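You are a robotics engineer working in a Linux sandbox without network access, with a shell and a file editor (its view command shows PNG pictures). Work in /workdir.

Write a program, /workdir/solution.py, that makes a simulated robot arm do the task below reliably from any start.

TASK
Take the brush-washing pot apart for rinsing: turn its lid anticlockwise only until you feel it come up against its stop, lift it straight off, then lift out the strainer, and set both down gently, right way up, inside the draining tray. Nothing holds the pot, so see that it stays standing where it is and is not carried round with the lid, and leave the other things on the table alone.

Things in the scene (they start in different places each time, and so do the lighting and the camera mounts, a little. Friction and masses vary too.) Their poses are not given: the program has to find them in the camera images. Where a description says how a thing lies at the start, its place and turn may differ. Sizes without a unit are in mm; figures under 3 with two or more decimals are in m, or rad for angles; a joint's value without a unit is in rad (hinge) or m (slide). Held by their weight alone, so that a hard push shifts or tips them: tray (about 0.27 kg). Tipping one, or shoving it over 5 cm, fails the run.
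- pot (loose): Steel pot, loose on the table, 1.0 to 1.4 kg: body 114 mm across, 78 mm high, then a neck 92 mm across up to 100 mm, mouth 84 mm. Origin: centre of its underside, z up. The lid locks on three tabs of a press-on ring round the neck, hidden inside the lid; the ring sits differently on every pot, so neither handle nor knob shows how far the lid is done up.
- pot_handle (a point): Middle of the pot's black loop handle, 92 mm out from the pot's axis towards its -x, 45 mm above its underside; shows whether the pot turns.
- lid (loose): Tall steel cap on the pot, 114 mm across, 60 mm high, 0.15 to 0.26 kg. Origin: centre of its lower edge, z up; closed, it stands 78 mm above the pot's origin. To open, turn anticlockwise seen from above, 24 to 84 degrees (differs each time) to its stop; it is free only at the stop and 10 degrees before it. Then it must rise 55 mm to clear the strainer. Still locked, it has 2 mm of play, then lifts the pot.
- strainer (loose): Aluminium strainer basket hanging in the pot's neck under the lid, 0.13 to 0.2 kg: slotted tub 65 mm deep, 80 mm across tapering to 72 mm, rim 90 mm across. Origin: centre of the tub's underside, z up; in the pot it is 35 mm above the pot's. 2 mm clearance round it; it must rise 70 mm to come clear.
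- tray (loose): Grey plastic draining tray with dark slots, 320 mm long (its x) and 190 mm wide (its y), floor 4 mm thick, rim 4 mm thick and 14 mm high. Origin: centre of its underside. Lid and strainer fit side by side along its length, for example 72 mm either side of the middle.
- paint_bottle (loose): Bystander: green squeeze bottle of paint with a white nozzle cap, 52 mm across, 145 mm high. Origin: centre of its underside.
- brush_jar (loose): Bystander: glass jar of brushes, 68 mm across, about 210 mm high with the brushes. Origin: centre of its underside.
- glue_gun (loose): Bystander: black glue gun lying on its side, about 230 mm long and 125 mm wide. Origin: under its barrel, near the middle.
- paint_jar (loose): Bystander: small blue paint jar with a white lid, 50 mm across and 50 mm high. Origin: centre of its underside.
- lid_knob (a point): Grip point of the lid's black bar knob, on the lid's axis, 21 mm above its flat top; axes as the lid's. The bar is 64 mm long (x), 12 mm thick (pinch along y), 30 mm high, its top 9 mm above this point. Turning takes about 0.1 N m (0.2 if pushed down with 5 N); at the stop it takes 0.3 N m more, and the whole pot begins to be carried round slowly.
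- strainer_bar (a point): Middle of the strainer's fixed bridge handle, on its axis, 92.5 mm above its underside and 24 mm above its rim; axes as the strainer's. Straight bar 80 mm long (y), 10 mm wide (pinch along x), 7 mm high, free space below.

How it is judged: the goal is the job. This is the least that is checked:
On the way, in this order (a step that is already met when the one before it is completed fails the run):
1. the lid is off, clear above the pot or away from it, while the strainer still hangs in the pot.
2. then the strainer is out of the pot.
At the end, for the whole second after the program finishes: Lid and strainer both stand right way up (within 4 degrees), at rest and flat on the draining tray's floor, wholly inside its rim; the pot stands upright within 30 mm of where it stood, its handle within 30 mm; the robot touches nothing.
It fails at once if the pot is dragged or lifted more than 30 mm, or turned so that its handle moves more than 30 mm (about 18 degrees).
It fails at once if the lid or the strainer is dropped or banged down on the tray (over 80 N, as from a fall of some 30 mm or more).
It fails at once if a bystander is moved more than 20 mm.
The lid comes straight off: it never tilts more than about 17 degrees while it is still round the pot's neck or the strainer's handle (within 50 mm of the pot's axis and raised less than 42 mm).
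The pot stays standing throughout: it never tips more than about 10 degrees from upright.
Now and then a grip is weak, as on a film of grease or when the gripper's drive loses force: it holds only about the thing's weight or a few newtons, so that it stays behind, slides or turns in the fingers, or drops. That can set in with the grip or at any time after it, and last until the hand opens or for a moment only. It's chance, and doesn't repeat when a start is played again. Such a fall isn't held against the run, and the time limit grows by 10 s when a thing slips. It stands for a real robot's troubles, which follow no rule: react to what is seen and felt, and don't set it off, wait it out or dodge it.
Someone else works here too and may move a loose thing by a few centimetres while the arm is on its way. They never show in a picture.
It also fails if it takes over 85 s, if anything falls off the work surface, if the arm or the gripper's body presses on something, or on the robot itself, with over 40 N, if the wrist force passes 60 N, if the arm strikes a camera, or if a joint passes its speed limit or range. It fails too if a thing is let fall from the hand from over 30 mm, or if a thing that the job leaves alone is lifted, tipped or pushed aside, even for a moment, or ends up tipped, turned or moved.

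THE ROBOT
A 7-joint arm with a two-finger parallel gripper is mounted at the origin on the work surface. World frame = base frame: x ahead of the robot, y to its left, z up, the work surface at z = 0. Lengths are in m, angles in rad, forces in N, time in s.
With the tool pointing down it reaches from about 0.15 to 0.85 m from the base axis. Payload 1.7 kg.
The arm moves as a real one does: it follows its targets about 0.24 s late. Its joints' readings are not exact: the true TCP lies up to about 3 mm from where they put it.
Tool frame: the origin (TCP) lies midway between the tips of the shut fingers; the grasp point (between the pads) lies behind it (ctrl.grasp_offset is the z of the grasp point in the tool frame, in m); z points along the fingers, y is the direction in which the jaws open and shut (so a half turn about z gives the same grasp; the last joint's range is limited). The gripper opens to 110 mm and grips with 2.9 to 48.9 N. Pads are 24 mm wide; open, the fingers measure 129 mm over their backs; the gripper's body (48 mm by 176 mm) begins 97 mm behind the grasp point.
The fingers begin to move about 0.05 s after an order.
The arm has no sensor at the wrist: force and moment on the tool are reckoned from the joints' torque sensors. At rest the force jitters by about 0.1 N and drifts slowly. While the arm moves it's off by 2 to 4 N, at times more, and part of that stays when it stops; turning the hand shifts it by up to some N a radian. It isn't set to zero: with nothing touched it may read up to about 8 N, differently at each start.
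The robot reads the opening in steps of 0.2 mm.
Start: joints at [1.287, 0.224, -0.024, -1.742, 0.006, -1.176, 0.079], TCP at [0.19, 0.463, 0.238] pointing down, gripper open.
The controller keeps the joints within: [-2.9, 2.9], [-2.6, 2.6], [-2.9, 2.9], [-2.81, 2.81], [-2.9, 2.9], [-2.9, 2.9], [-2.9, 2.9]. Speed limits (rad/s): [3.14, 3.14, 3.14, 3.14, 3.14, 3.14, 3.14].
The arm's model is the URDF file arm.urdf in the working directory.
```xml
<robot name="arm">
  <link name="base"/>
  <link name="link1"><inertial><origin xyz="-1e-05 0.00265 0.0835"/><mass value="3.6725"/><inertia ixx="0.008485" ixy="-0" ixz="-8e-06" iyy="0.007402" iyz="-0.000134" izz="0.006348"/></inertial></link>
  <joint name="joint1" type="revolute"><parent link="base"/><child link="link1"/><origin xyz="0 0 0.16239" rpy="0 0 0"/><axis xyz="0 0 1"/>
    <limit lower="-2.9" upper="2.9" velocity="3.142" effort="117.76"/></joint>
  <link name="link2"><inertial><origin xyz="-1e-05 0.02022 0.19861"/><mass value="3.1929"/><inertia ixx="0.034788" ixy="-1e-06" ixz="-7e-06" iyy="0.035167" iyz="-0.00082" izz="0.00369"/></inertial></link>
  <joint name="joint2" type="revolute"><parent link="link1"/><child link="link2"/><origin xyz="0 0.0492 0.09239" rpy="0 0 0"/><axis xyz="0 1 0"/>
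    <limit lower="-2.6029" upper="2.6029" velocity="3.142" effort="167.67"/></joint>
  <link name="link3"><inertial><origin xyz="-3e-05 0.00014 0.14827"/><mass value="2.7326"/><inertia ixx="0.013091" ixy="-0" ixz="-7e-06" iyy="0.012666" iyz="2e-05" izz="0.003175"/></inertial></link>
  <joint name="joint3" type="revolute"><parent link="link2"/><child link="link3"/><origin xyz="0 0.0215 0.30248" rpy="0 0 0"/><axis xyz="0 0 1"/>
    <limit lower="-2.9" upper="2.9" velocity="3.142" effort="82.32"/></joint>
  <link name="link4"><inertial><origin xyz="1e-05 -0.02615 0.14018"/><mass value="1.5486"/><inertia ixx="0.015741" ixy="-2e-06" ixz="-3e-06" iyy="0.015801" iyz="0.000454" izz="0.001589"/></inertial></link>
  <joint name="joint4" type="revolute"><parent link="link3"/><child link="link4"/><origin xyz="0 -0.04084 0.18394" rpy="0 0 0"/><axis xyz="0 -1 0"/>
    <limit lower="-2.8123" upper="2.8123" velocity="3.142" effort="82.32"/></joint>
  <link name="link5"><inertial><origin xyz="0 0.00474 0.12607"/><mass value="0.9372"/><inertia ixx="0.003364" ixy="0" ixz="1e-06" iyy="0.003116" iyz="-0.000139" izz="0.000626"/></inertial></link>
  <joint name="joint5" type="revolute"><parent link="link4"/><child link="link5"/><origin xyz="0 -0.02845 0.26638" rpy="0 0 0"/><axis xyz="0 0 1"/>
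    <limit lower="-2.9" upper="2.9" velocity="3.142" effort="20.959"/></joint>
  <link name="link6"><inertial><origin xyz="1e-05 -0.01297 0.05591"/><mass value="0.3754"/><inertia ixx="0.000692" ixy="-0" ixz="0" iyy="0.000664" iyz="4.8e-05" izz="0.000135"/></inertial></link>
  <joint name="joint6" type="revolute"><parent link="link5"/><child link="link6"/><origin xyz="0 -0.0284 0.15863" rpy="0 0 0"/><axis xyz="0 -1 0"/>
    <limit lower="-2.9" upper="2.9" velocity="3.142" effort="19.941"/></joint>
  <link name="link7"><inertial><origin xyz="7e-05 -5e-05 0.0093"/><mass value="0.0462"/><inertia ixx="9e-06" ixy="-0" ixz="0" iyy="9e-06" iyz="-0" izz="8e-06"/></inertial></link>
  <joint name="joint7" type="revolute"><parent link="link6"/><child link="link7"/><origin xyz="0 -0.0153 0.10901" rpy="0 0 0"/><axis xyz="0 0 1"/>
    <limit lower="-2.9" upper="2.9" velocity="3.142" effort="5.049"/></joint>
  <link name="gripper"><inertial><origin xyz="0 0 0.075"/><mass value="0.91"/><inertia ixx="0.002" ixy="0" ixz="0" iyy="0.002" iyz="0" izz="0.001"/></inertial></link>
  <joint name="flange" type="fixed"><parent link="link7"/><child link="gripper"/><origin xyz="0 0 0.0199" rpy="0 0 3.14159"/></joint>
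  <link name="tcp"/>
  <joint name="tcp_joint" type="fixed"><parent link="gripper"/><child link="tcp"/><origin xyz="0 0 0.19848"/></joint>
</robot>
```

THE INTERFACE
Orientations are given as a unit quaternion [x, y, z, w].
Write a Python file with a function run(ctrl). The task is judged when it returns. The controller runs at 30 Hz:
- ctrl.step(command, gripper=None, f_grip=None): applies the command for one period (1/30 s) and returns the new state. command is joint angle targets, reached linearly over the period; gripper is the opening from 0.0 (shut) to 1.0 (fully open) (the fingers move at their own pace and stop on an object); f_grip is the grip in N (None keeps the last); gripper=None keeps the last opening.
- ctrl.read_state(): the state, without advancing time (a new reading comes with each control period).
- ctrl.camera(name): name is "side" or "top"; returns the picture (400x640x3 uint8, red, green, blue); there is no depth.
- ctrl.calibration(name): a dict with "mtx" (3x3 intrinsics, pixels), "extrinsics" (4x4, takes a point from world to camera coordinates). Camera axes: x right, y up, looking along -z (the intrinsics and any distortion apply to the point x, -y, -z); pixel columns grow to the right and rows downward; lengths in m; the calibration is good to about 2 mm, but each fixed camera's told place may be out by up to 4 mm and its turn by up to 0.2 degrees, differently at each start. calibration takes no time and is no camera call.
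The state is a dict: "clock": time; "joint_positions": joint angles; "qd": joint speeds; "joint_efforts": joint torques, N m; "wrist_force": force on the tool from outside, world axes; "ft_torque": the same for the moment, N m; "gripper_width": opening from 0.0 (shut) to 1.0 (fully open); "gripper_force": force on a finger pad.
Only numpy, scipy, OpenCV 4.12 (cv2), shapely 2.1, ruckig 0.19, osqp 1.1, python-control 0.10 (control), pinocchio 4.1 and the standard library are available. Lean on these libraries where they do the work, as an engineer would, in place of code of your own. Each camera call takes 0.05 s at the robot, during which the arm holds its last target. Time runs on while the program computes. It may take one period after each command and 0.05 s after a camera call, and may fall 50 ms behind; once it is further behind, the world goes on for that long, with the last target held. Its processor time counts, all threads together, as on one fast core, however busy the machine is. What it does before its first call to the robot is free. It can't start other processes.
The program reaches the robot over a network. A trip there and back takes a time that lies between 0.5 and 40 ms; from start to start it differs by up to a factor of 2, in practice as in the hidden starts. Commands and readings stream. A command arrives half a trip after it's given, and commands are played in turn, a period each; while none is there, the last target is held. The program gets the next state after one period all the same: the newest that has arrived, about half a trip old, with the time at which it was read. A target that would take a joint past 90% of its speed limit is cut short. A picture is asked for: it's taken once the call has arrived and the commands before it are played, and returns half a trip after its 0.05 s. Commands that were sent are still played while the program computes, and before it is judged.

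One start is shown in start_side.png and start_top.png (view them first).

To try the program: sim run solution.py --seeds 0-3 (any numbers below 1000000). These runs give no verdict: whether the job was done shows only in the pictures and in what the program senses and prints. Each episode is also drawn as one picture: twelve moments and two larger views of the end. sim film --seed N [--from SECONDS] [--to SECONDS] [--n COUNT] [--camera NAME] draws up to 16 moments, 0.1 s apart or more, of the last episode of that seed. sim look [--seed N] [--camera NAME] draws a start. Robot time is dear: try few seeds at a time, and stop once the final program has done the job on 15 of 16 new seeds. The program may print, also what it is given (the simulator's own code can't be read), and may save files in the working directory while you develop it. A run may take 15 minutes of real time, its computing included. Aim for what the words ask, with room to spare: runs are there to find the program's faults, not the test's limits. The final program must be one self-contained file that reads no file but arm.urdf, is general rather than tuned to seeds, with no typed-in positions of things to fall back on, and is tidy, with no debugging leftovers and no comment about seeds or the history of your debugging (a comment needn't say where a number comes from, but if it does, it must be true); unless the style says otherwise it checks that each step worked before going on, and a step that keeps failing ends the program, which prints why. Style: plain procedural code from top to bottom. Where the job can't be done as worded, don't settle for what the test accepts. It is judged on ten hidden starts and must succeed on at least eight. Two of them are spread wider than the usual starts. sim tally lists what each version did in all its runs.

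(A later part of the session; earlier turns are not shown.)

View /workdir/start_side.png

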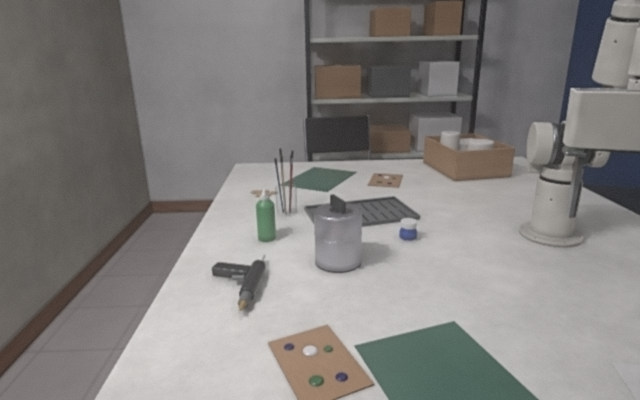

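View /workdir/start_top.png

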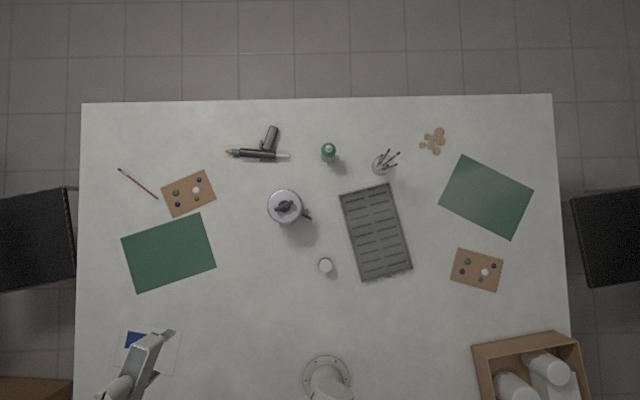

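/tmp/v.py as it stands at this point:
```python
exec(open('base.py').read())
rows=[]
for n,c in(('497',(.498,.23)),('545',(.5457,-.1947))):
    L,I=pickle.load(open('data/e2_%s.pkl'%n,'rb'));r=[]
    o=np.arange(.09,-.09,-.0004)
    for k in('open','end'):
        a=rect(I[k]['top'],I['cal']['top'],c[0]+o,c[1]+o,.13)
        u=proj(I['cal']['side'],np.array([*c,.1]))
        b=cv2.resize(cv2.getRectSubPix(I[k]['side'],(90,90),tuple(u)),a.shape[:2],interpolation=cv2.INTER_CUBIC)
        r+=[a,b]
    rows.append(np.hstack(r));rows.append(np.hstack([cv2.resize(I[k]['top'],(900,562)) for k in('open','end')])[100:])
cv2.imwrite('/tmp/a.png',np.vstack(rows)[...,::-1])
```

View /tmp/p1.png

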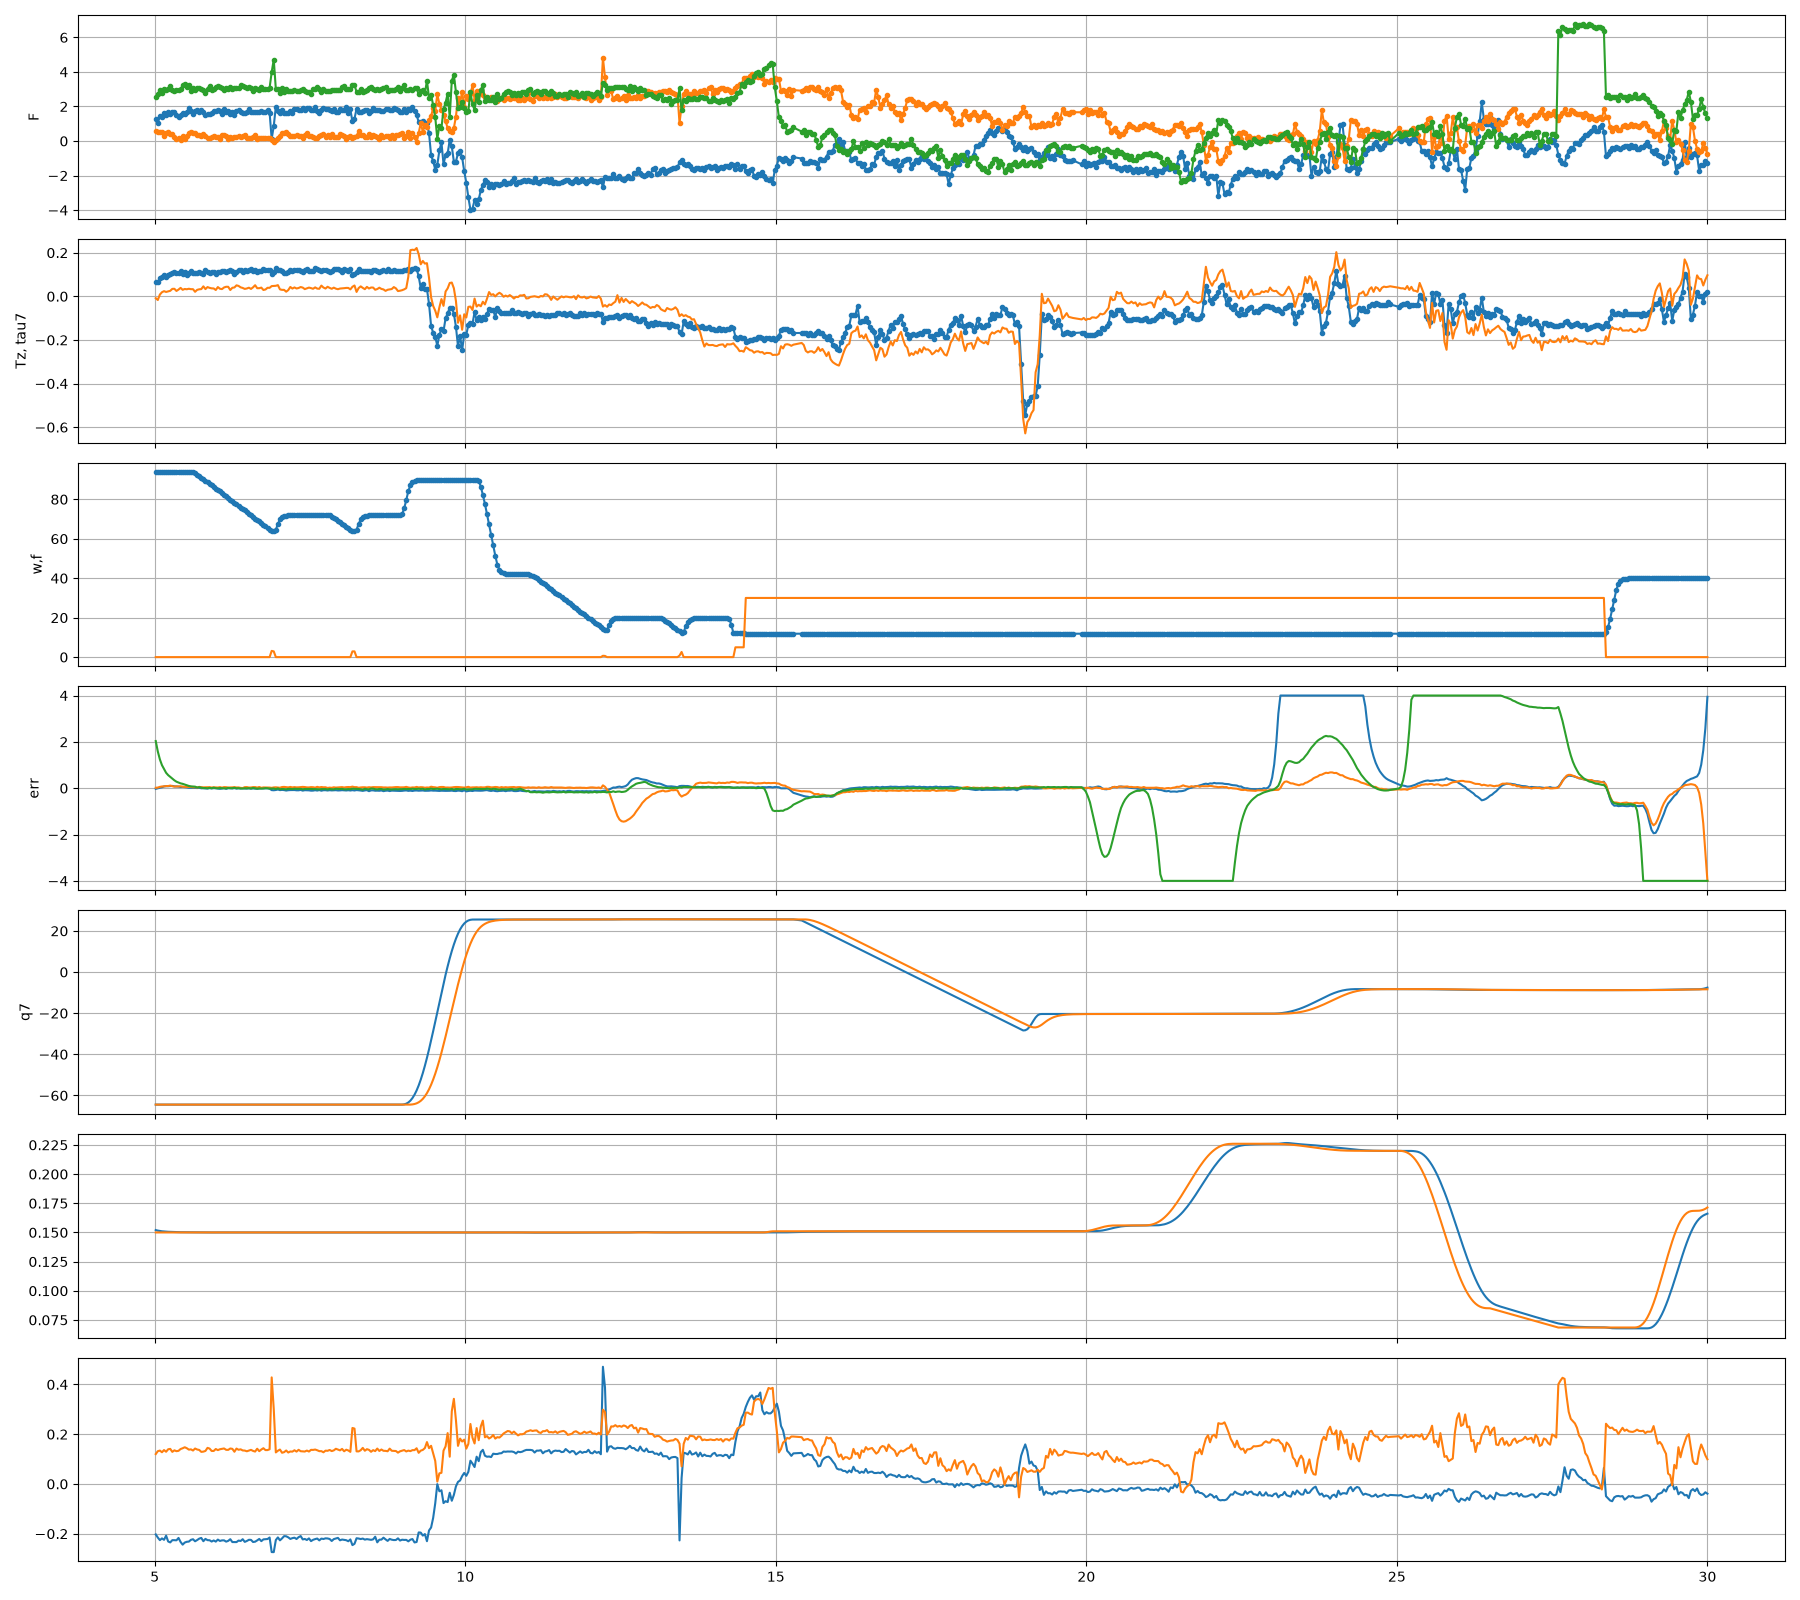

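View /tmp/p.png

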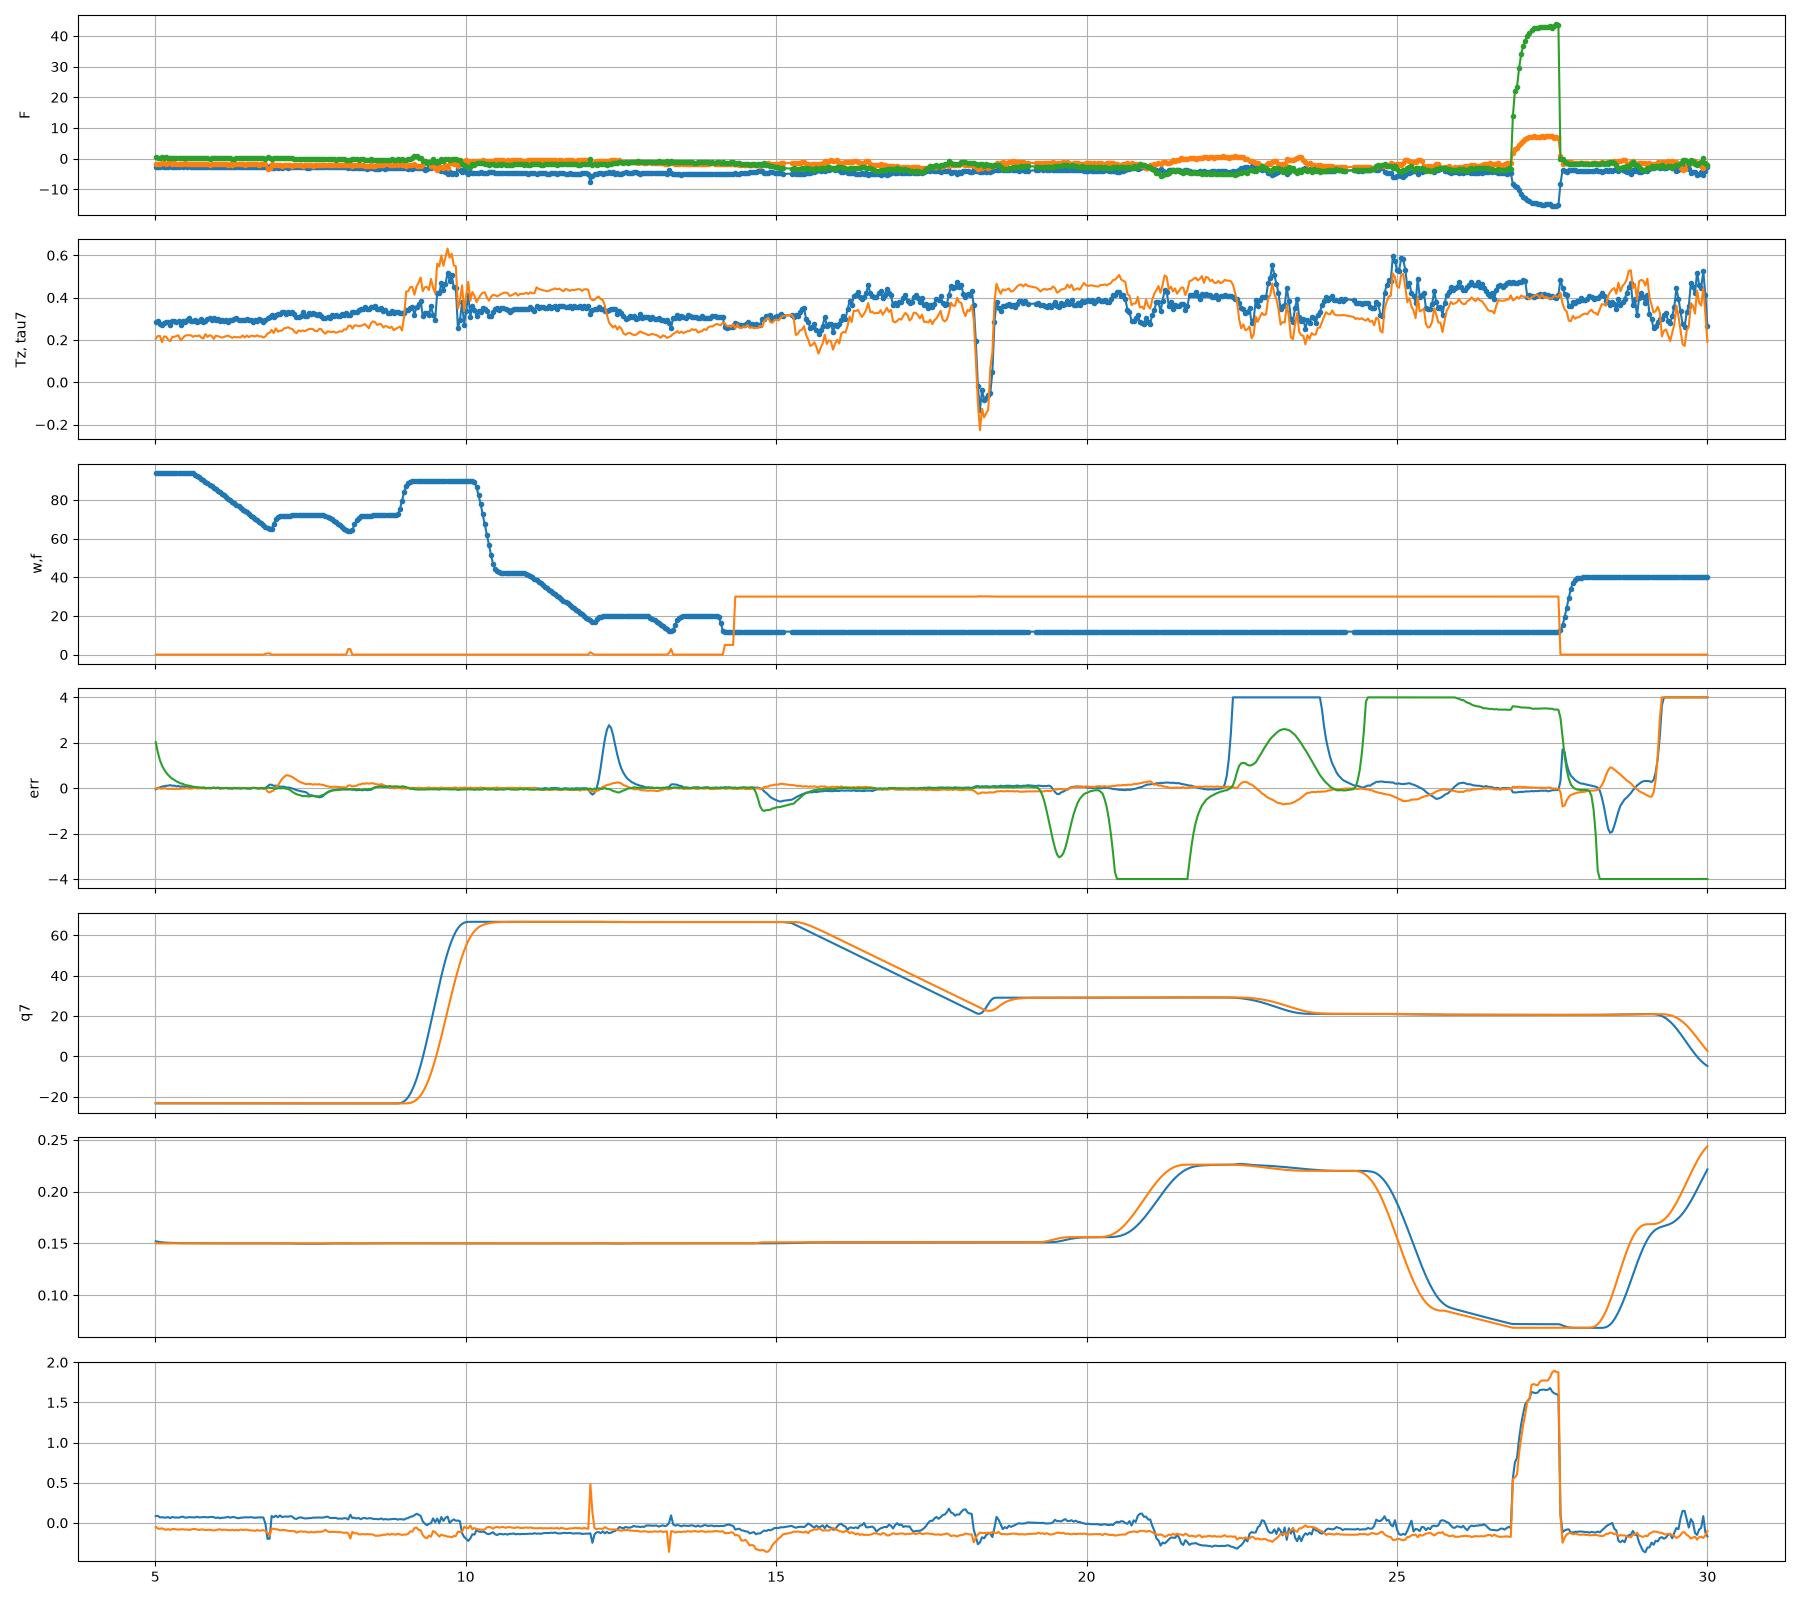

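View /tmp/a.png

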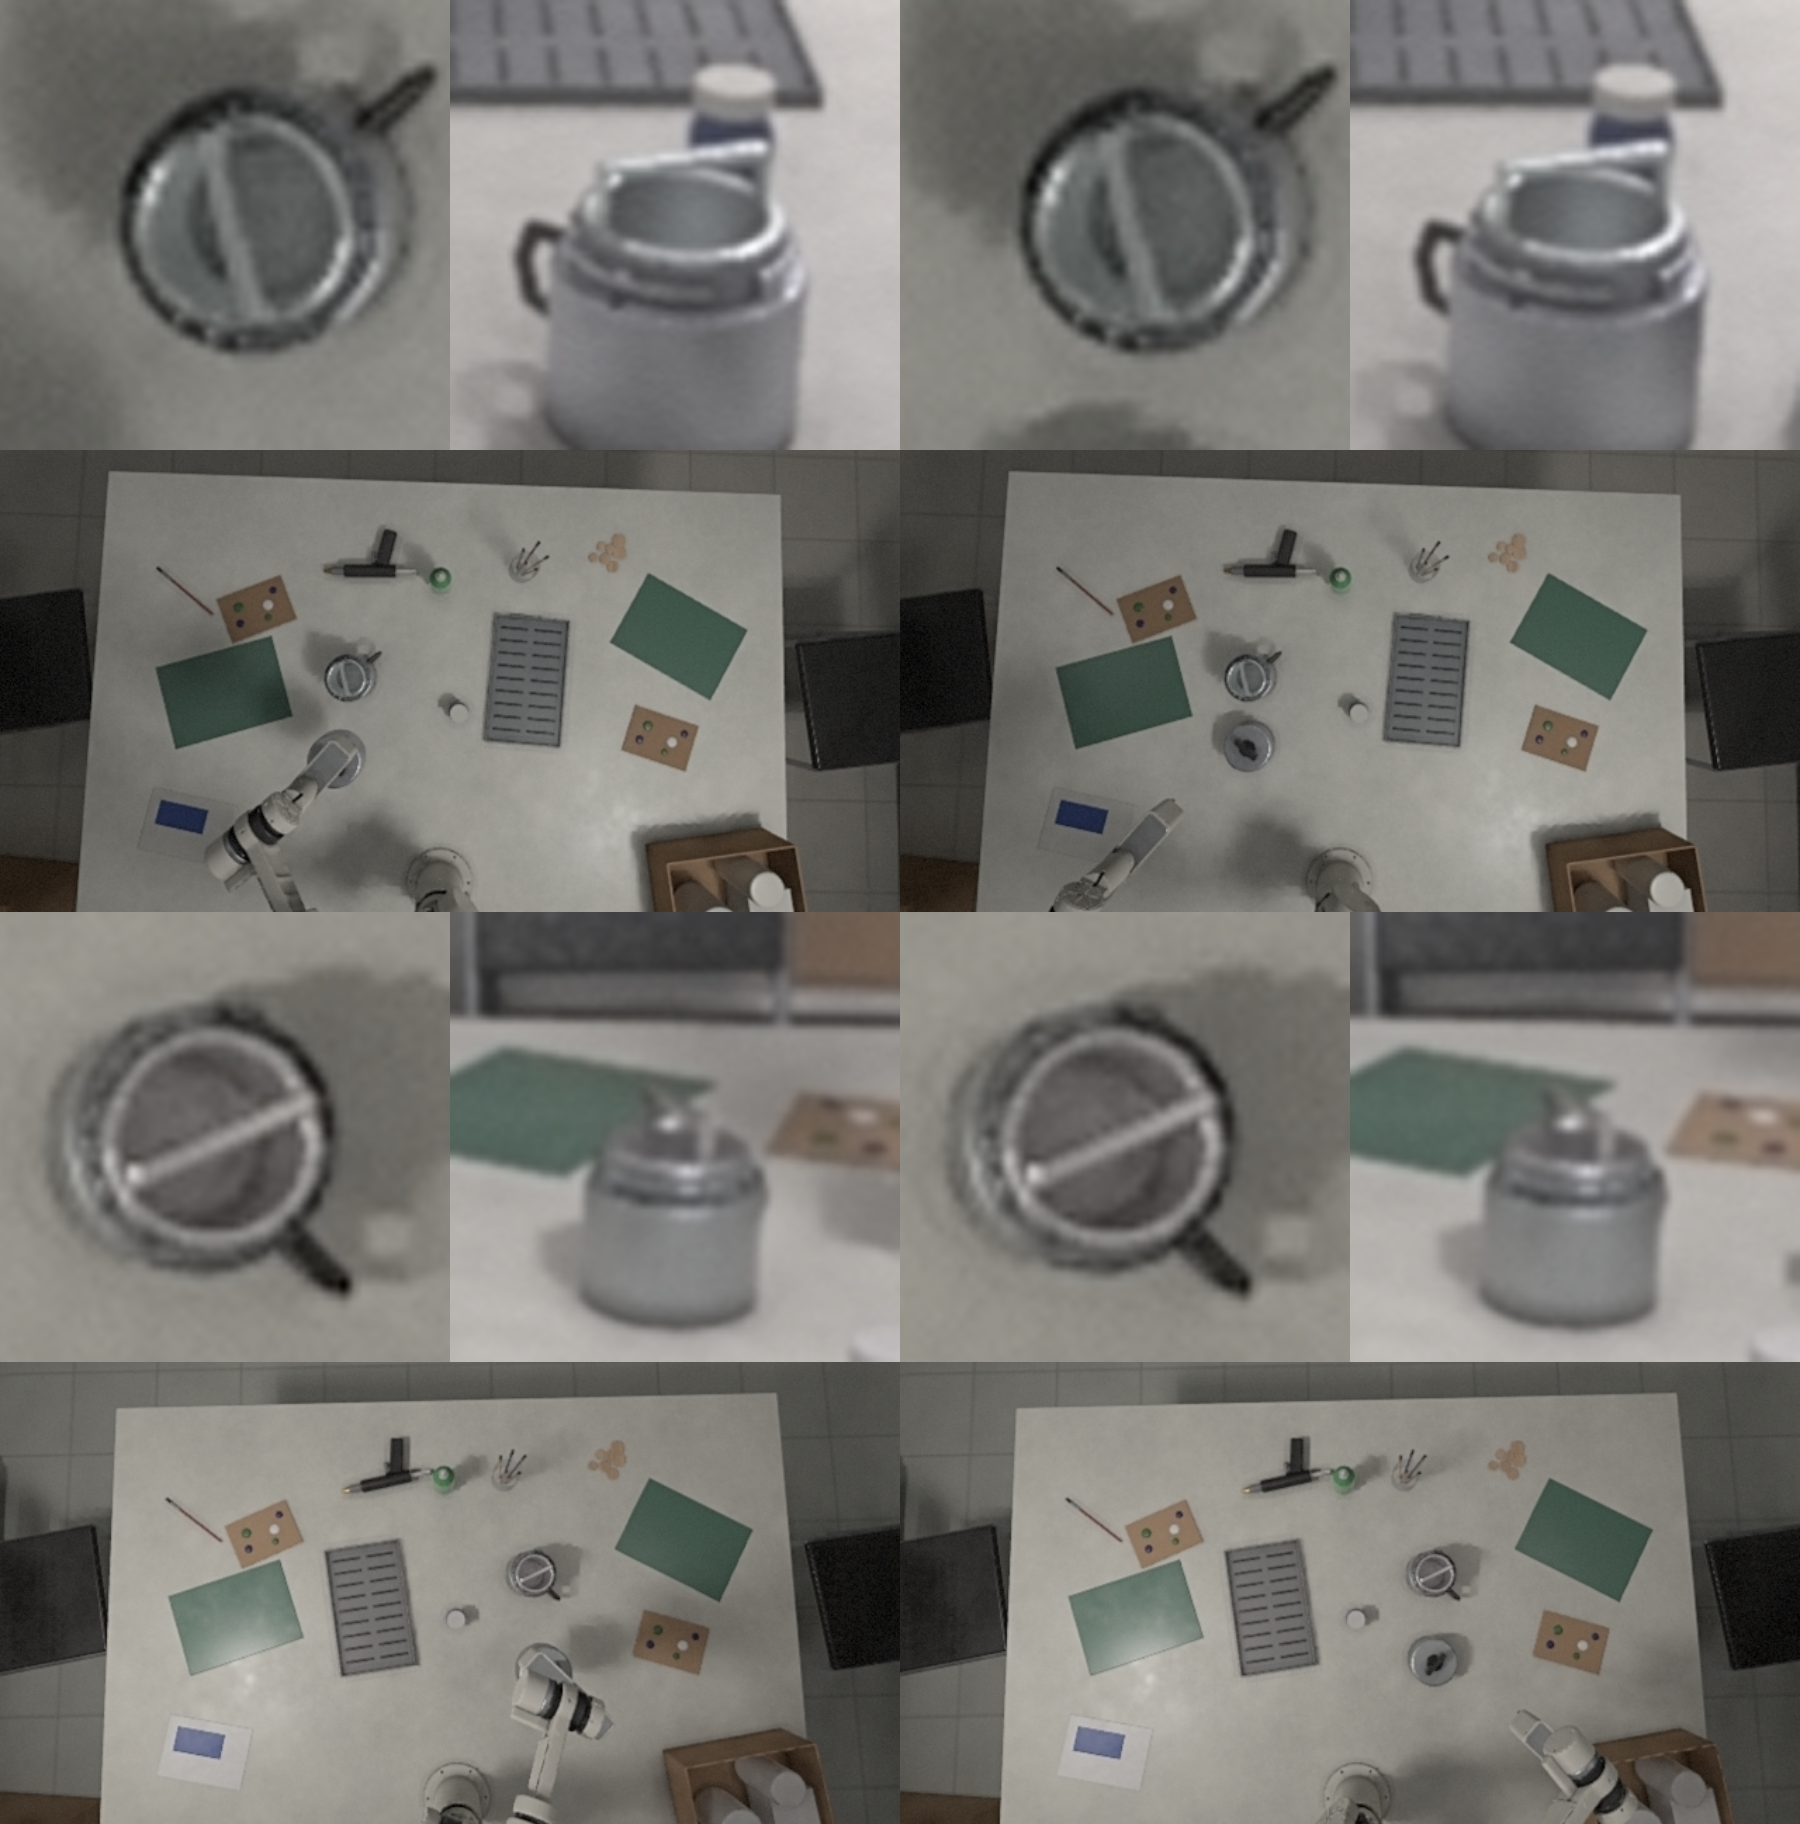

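```bash
cd /workdir; cat > vis.py <<'E'
# ---------------------------------------------------------------- seeing
# A pattern is a list of features; a feature is an array of point pairs (dark, light) in the
# thing's own frame, x along its bar. A pose (x, y, yaw) scores by how many pairs show that contrast.

def ring(r_dark, r_light, z, n=24):
    a = np.arange(n) * 2 * np.pi / n
    return np.array([[[r * np.cos(t), r * np.sin(t), z] for r in (r_dark, r_light)] for t in a])


def flanks(xs, y_dark, y_light, z):
    return np.array([[[x, s * y_dark, z], [x, s * y_light, z]] for x in xs for s in (-1, 1)])


def outline(inside, outside, n):
    """The tray's edge, as two features: its long sides and its ends."""
    hx, hy = TRAY_HALF
    sides = flanks(np.linspace(-0.9, 0.9, n) * hx, hy - inside, hy + outside, 0.008)
    ends = flanks(np.linspace(-0.85, 0.85, n * 2 // 3) * hy, hx - inside, hx + outside, 0.008)
    return [sides, ends[..., [1, 0, 2]]]


def project(cal, points):
    """Homogeneous pixel coordinates of world points."""
    cam = points @ cal["extrinsics"][:3, :3].T + cal["extrinsics"][:3, 3]
    return (cam * [1, -1, -1]) @ cal["mtx"].T


def feature_scores(image, cal, pattern, z, poses, contrast):
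    """Score in -1..1 of every feature (rows) at every pose (columns)."""
    x, y, yaw = poses.T
    c, s = np.cos(yaw), np.sin(yaw)
    terms = np.column_stack([x, y, c, s, np.ones_like(x)]).astype(np.float32)
    origin = project(cal, np.zeros(3))
    ex, ey, ez = (project(cal, np.eye(3)) - origin)[:, :, None]
    scores = []
    for feature in pattern:
        px, py, pz = feature.reshape(-1, 3).T
        one = np.ones_like(px)
        gains = np.stack([ex * one, ey * one, ex * px + ey * py, ey * px - ex * py,
                          origin[:, None] + ez * (pz + z)], 1).astype(np.float32)
        parts = []
        for chunk in np.array_split(terms, len(terms) // 4000 + 1):
            u, v, w = chunk @ gains
            level = cv2.remap(image, u / w, v / w, cv2.INTER_LINEAR, borderMode=cv2.BORDER_REPLICATE)
            parts.append(np.tanh((level[:, 1::2] - level[:, ::2]) / contrast).mean(1))
        scores.append(np.concatenate(parts))
    return np.array(scores)


def grid(*axes):
    return np.stack(np.meshgrid(*axes, indexing="ij"), -1).reshape(-1, len(axes))


def match(image, cal, thing, z, low, high):
    """Best pose of a thing standing at height z inside a rectangle, and its weakest feature's score."""
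    def rate(pattern, poses):
        return feature_scores(image, cal, pattern, z, poses, thing.contrast)

    def best(pattern, poses, n):
        return poses[np.argsort(-rate(pattern, poses).sum(0))[:n]]

    places = [np.arange(a, b, thing.pitch) for a, b in zip(low, high)]
    poses = best(thing.rough, grid(*places, thing.rough_yaws), 40)
    if len(thing.rough_yaws) == 1:
        poses = (poses[:, None] + grid([0], [0], np.arange(0, np.pi, 0.1))).reshape(-1, 3)
    step = np.array([thing.pitch, thing.pitch, 0.1]) / 2
    around = grid(*[[-1, 0, 1]] * 3)
    for keep in (40, 20, 10, 5, 2, 1):
        poses = (best(thing.fine, poses, keep)[:, None] + around * step).reshape(-1, 3)
        step *= 0.6
    pose = best(thing.fine, poses, 1)
    return pose[0], rate(thing.fine, pose).min()


def brightness(picture):
    return np.log(picture.mean(2) + 5).astype(np.float32)


def greyness(picture):
    """Brightness in which coloured things count as light, leaving only the grey ones dark."""
    soft = cv2.blur(picture, (3, 3))
    tint = np.log(soft + 5) - np.log(np.median(soft[::8, ::8], (0, 1)) + 5)
    colour = np.clip((np.ptp(tint, axis=2) - 0.15) * 6, 0, 1.2)
    return brightness(picture) + colour.astype(np.float32)
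E
cat > /tmp/t.py <<'E'
exec(open('base.py').read());import time
TRAY_HALF=np.array([.16,.095])
exec(open('vis.py').read())
N=SimpleNamespace
LID=N(rough=[ring(.012,.042,.06,12),ring(.056,.047,.058,16)],rough_yaws=[0.],pitch=.004,contrast=.4,
  fine=[ring(.015,.024,.062),flanks([-.029,-.026,-.023,.023,.026,.029],.002,.011,.08),ring(.056,.048,.058),flanks([-.003,0,.003],.028,.037,.08)[...,[1,0,2]]])
STR=N(rough=[ring(.034,.043,.068),ring(.050,.043,.068)],rough_yaws=[0.],pitch=.003,contrast=.25,
  fine=[ring(.034,.043,.068),ring(.050,.043,.068),flanks(np.linspace(-.03,.03,11),.009,.001,.096)])
TRAY=N(rough=outline(.015,.015,6),rough_yaws=np.arange(0,np.pi,.12),pitch=.016,contrast=.25,fine=outline(.004,.005,18))
lo,hi=(.15,-.55),(.85,.55);ims=[]
for s in range(18):
    d=pickle.load(open('data/s%d.pkl'%s,'rb'));cal=d['cal']['top'];im=np.mean(d['top'],0).astype(np.float32)
    t=time.process_time();p,sc=match(brightness(im),cal,LID,.078,lo,hi);t1=time.process_time()
    q,s2=match(greyness(im),cal,TRAY,0,lo,hi);t2=time.process_time()
    r,s3=match(brightness(im),cal,STR,0,lo,hi);t3=time.process_time()
    f=find_lid(im,cal)
    print(s,np.round((p-f)[:2]*1e3,1),round(np.degrees((p[2]-f[2]+1.57)%np.pi-1.57),1),'%.2f'%sc,q.round(3),'%.2f  nostr %.2f'%(s2,s3),'%.2f %.2f %.2f'%(t1-t,t2-t1,t3-t2))
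    v=cv2.resize(d['top'][0],None,fx=2,fy=2)
    C=np.array([[1,1],[1,-1],[-1,-1],[-1,1]])*TRAY_HALF@rot(q[2])[:2,:2]+q[:2]
    cv2.polylines(v,[(proj(cal,np.c_[C,[.008]*4])*2+.5).round().astype(int)],True,(255,0,0));ims.append(v[230:620,400:880])
cv2.imwrite('/tmp/a.png',np.vstack([np.hstack(ims[i*4:i*4+4]) for i in range(4)])[...,::-1])
for n,c in(('497',(.498,.23)),('545',(.5457,-.1947))):
    L,I=pickle.load(open('data/e2_%s.pkl'%n,'rb'));cal=I['cal']['top'];c=np.array(c)
    for k in('open','end'):
        b=brightness(I[k]['top'].astype(np.float32))
        print(c,match(b,cal,STR,.035,c-.06,c+.06),match(b,cal,STR,.035,lo,hi),match(b,cal,LID,.078,c-.06,c+.06)[1],match(b,cal,LID,0,lo,hi))
E
OMP_NUM_THREADS=1 python /tmp/t.py
```

View /tmp/a.png

```text
0 [-1.1  1.1] 0.8 0.55 [ 0.519 -0.074  0.117] 0.83  nostr -0.19 0.04 0.05 0.08
1 [-1.6  2. ] 3.6 0.33 [ 0.626  0.235 -0.044] 0.95  nostr 0.12 0.03 0.05 0.08
2 [1.5 3.3] 0.9 0.52 [ 0.582 -0.217  2.928] 0.93  nostr 0.01 0.03 0.05 0.08
3 [-0.3  3. ] -2.9 0.34 [0.481 0.226 2.963] 0.87  nostr 0.15 0.03 0.05 0.09
4 [-0.6 -1.4] 1.6 0.21 [ 0.464 -0.087  2.98 ] 0.92  nostr 0.12 0.03 0.05 0.09
5 [-0.2  1.6] 2.8 0.24 [0.535 0.285 2.916] 0.64  nostr 0.10 0.03 0.05 0.08
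6 [-1.5 -0.7] -1.3 0.23 [ 0.489 -0.119 -0.08 ] 0.85  nostr 0.20 0.03 0.05 0.07
7 [1.8 2.2] -0.8 0.19 [0.455 0.228 0.176] 0.86  nostr -0.01 0.03 0.05 0.08
8 [-0.1 -2.9] -2.0 0.18 [ 0.5   -0.207  3.073] 0.92  nostr -0.04 0.03 0.05 0.08
9 [-0.2  2.1] -2.1 0.41 [0.473 0.206 0.127] 0.87  nostr 0.26 0.03 0.05 0.09
10 [-2.9  0.4] -2.4 0.40 [ 0.496 -0.181  0.163] 0.89  nostr 0.15 0.03 0.05 0.08
11 [-1.6 -3.1] 6.6 0.24 [ 0.467 -0.281  2.95 ] 0.94  nostr 0.11 0.03 0.05 0.08
12 [ 1.8 -2. ] -3.0 0.45 [0.575 0.257 2.956] 0.89  nostr 0.20 0.03 0.05 0.08
13 [2.3 1.6] 2.0 0.67 [ 0.515 -0.075  0.046] 0.88  nostr 0.20 0.03 0.05 0.08
14 [ 1.7 -2.2] -0.4 0.42 [ 0.458 -0.169  3.036] 0.91  nostr -0.16 0.03 0.05 0.08
15 [ 0.2 -2.4] -1.7 0.51 [ 0.429 -0.179 -0.076] 0.94  nostr -0.06 0.03 0.05 0.08
16 [-0.9 -1.1] 3.4 0.83 [0.608 0.189 0.175] 0.89  nostr 0.33 0.03 0.05 0.08
17 [-0.7  1.5] -1.2 0.34 [ 0.468 -0.166  3.196] 0.91  nostr 0.25 0.03 0.05 0.08
[0.498 0.23 ] (array([0.49728336, 0.22688336, 0.2608    ]), np.float32(0.36678183)) (array([0.49728336, 0.22688336, 0.2608    ]), np.float32(0.36678183)) 0.004450634 (array([0.1616608 , 0.42935552, 0.112368  ]), np.float32(-0.011576249))
[0.498 0.23 ] (array([0.4974  , 0.227   , 0.261088]), np.float32(0.35630003)) (array([0.4974  , 0.227   , 0.261088]), np.float32(0.35630003)) -0.0013899455 (array([0.33152   , 0.22687552, 0.912     ]), np.float32(0.1333776))
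[ 0.5457 -0.1947] (array([ 0.54427776, -0.19387104,  2.05432   ]), np.float32(0.7928052)) (array([ 0.5443704 , -0.19371664,  2.056912  ]), np.float32(0.7916772)) 0.024440011 (array([ 0.237648, -0.3012  ,  0.1592  ]), np.float32(0.12550719))
[ 0.5457 -0.1947] (array([ 0.5442    , -0.19376736,  2.0608    ]), np.float32(0.7938216)) (array([ 0.5443056, -0.1937296,  2.0608   ]), np.float32(0.7931525)) 0.012487131 (array([ 0.3334528 , -0.19069632,  2.35848   ]), np.float32(0.3449427))
```

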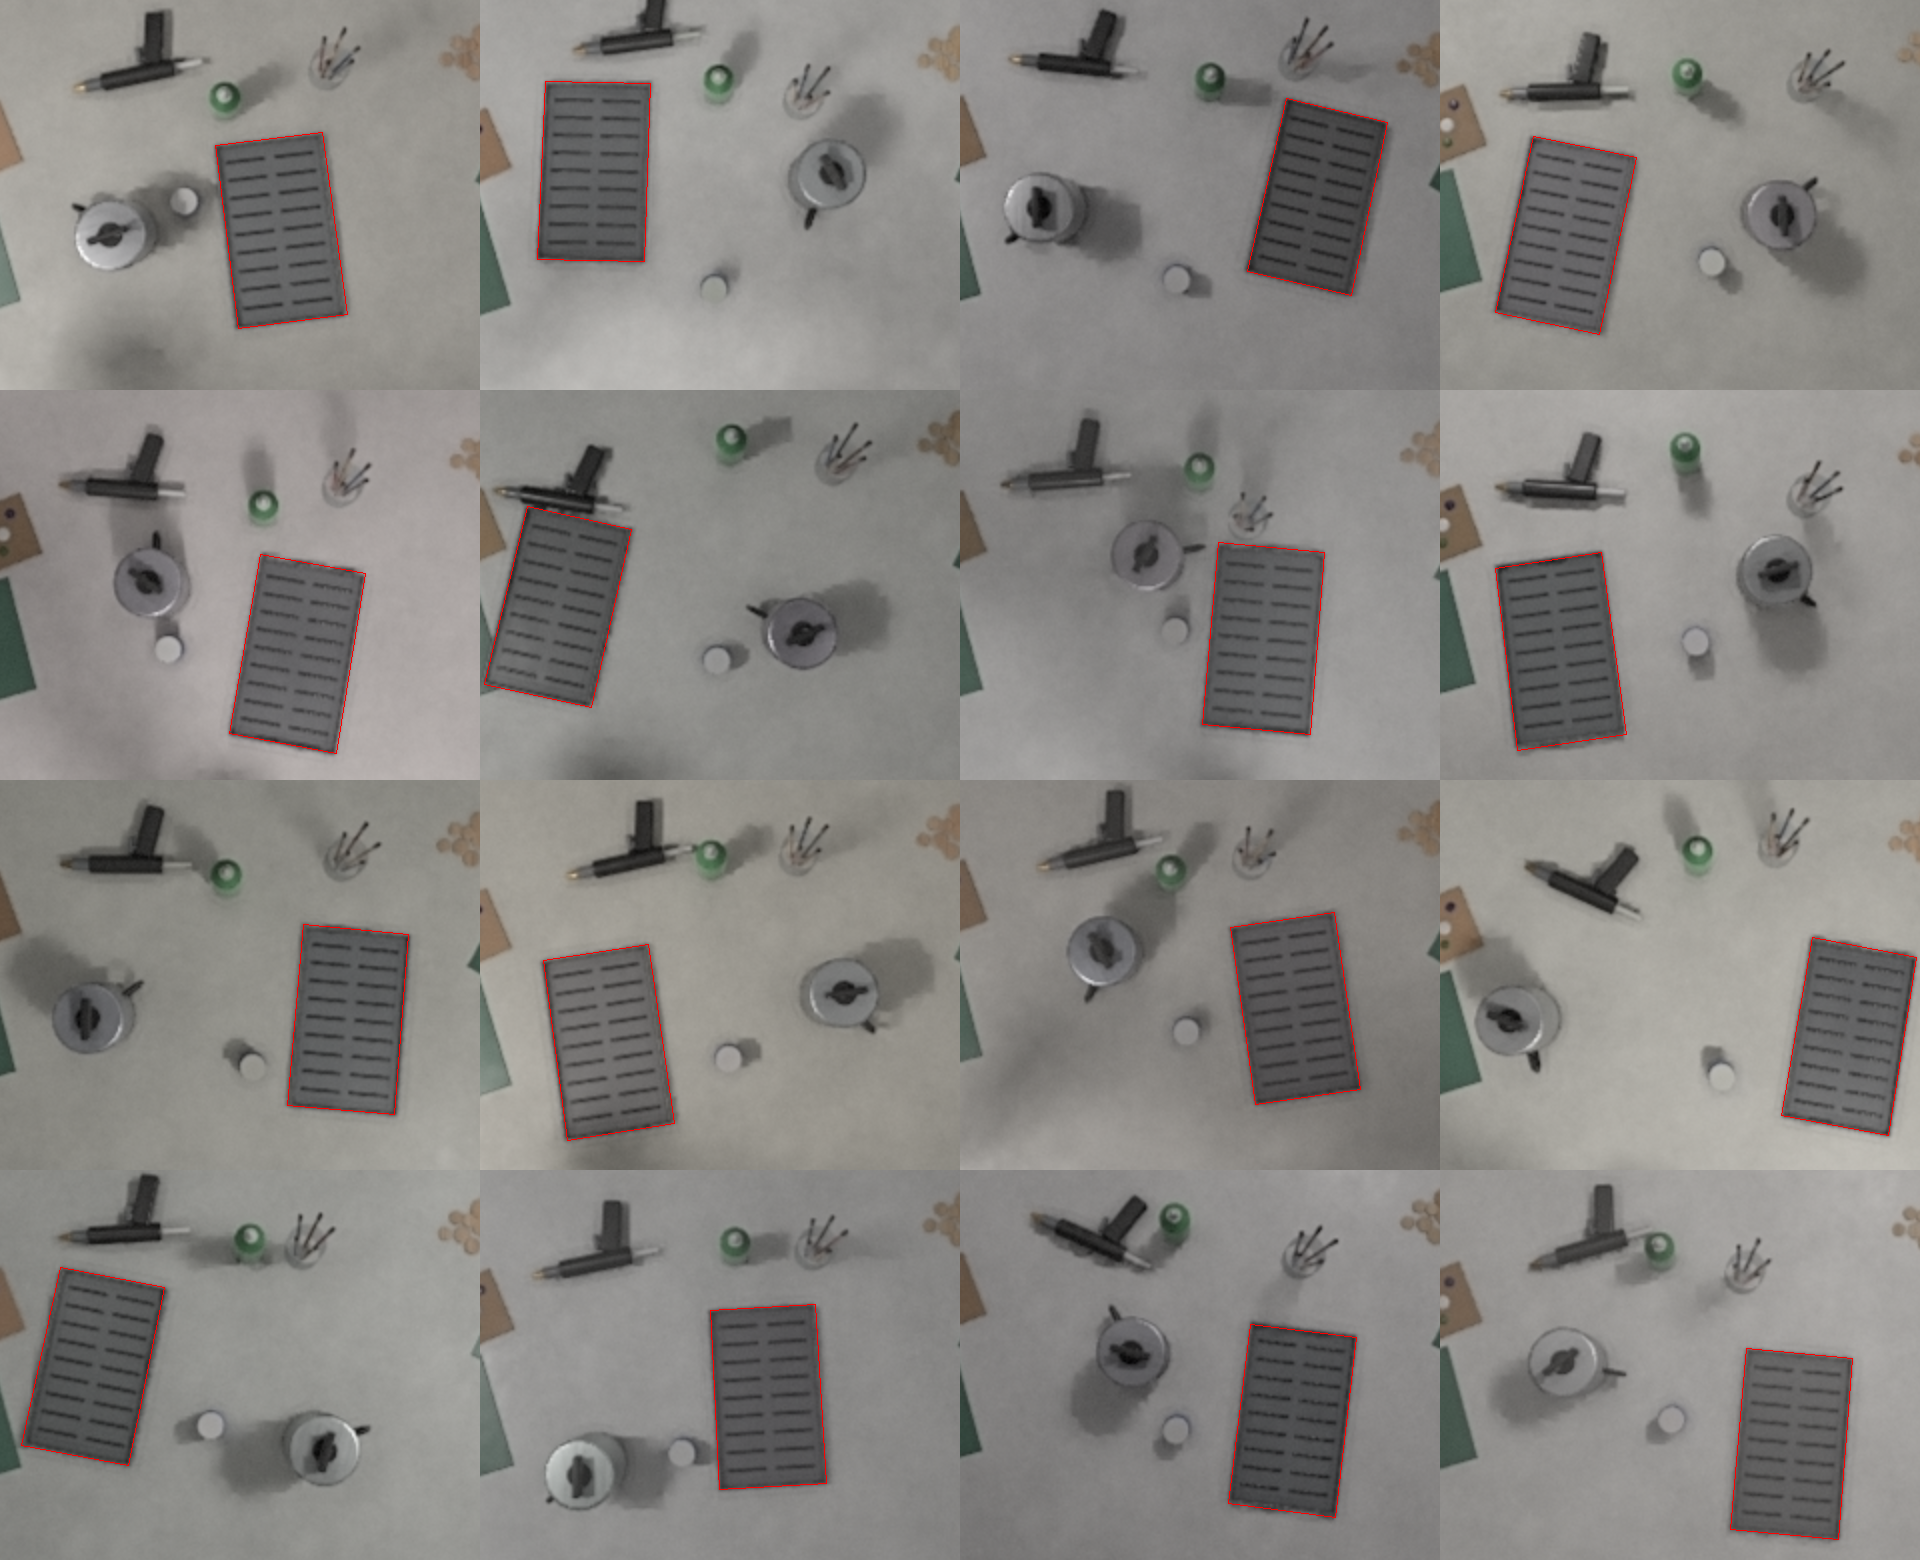

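```bash
cd /workdir; cat > /tmp/t.py <<'E'
exec(open('base.py').read());import time
TRAY_HALF=np.array([.16,.095])
exec(open('vis.py').read())
N=SimpleNamespace
lo,hi=(.15,-.55),(.85,.55)
for con in(.3,.6,1.):
 LID=N(rough=[ring(.012,.042,.06,16),ring(.015,.026,.06,16)],rough_yaws=[0.],pitch=.004,contrast=con,
  fine=[ring(.016,.023,.062),flanks([-.029,-.026,-.023,.023,.026,.029],.003,.010,.08),flanks([-.003,0,.003],.029,.036,.08)[...,[1,0,2]],ring(.012,.044,.06)])
 R=[]
 for s in range(18):
    d=pickle.load(open('data/s%d.pkl'%s,'rb'));cal=d['cal']['top'];im=np.mean(d['top'],0).astype(np.float32)
    p,sc=match(brightness(im),cal,LID,.078,lo,hi)
    f=find_lid(im,cal)
    u=proj(cal,np.r_[f[:2],.14]).astype(int);im[u[1]-20:u[1]+20,u[0]-20:u[0]+20]=130
    p2,sc2=match(brightness(im),cal,LID,0,lo,hi)
    R.append([*((p-f)[:2]*1e3),np.degrees((p[2]-f[2]+1.57)%np.pi-1.57),sc,sc2])
 print(np.round(R,2).T)
E
OMP_NUM_THREADS=1 python /tmp/t.py
```

```text
[[-0.37 -0.62  1.21 -0.96 -0.33 -0.78  0.02  1.79 -1.45  0.28 -1.04 -2.63
   0.58  1.14  1.23  0.7  -1.4  -1.41]
 [ 1.39  1.04  0.14  0.36  0.23 -0.8   0.28  1.52 -0.79  1.18  0.79  0.64
  -0.82  0.89 -0.47 -1.29  0.34  1.42]
 [-1.4   1.31  0.51 -3.53  1.07  1.11 -0.76 -1.23 -1.03 -1.92  0.73  2.88
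   0.88 -1.26  0.09 -1.29 -0.21 -2.29]
 [ 0.86  0.76  0.92  0.84  0.85  0.88  0.8   0.87  0.75  0.91  0.75  0.86
   0.86  0.79  0.87  0.77  0.92  0.82]
 [ 0.61  0.35  0.59  0.72  0.55  0.5   0.47  0.58  0.62  0.57  0.34  0.53
   0.66  0.66  0.59  0.55  0.53  0.42]]
[[-0.37 -0.67  1.07 -0.55 -0.38 -0.53  0.18  1.52 -1.45 -0.26 -1.07 -1.98
   0.02  0.31  1.16  0.47 -1.19 -0.87]
 [ 1.39  0.78  1.34  1.16  0.23 -0.41 -0.01  1.21 -0.79  0.93  1.03  0.31
  -1.52  1.37 -0.62 -1.13 -0.73  1.5 ]
 [-1.4   1.46  0.88 -3.75  1.44  0.73 -0.53 -1.48 -0.88 -2.04  1.14  3.14
   1.29 -1.83  0.63 -0.83 -0.72 -1.9 ]
 [ 0.78  0.61  0.8   0.73  0.66  0.76  0.63  0.6   0.68  0.7   0.53  0.64
   0.76  0.65  0.78  0.65  0.78  0.65]
 [ 0.35  0.23  0.4   0.41  0.41  0.33  0.25  0.39  0.48  0.3   0.29  0.37
   0.37  0.36  0.4   0.36  0.45  0.35]]
[[-0.63 -0.67  0.88 -0.65 -0.38 -0.6   0.1   1.67 -1.45 -0.26 -0.64 -1.72
   0.02 -0.11  1.16  0.59 -1.14 -0.77]
 [ 1.06  0.78  2.1   1.08  0.23 -0.26 -0.61  1.36 -0.79  0.9   1.06  0.37
  -1.84  1.77 -0.47 -0.97 -1.02  1.6 ]
 [-1.    1.46 -0.42 -3.41  1.44  0.73 -0.06 -1.7  -1.11 -1.97  1.02  3.28
   2.07 -1.41  0.97 -0.77 -0.25 -1.53]
 [ 0.6   0.41  0.64  0.55  0.45  0.56  0.45  0.41  0.55  0.49  0.35  0.45
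   0.6   0.48  0.58  0.48  0.64  0.46]
 [ 0.27  0.24  0.31  0.3   0.26  0.28  0.18  0.24  0.35  0.22  0.19  0.25
   0.3   0.25  0.29  0.24  0.36  0.25]]
```

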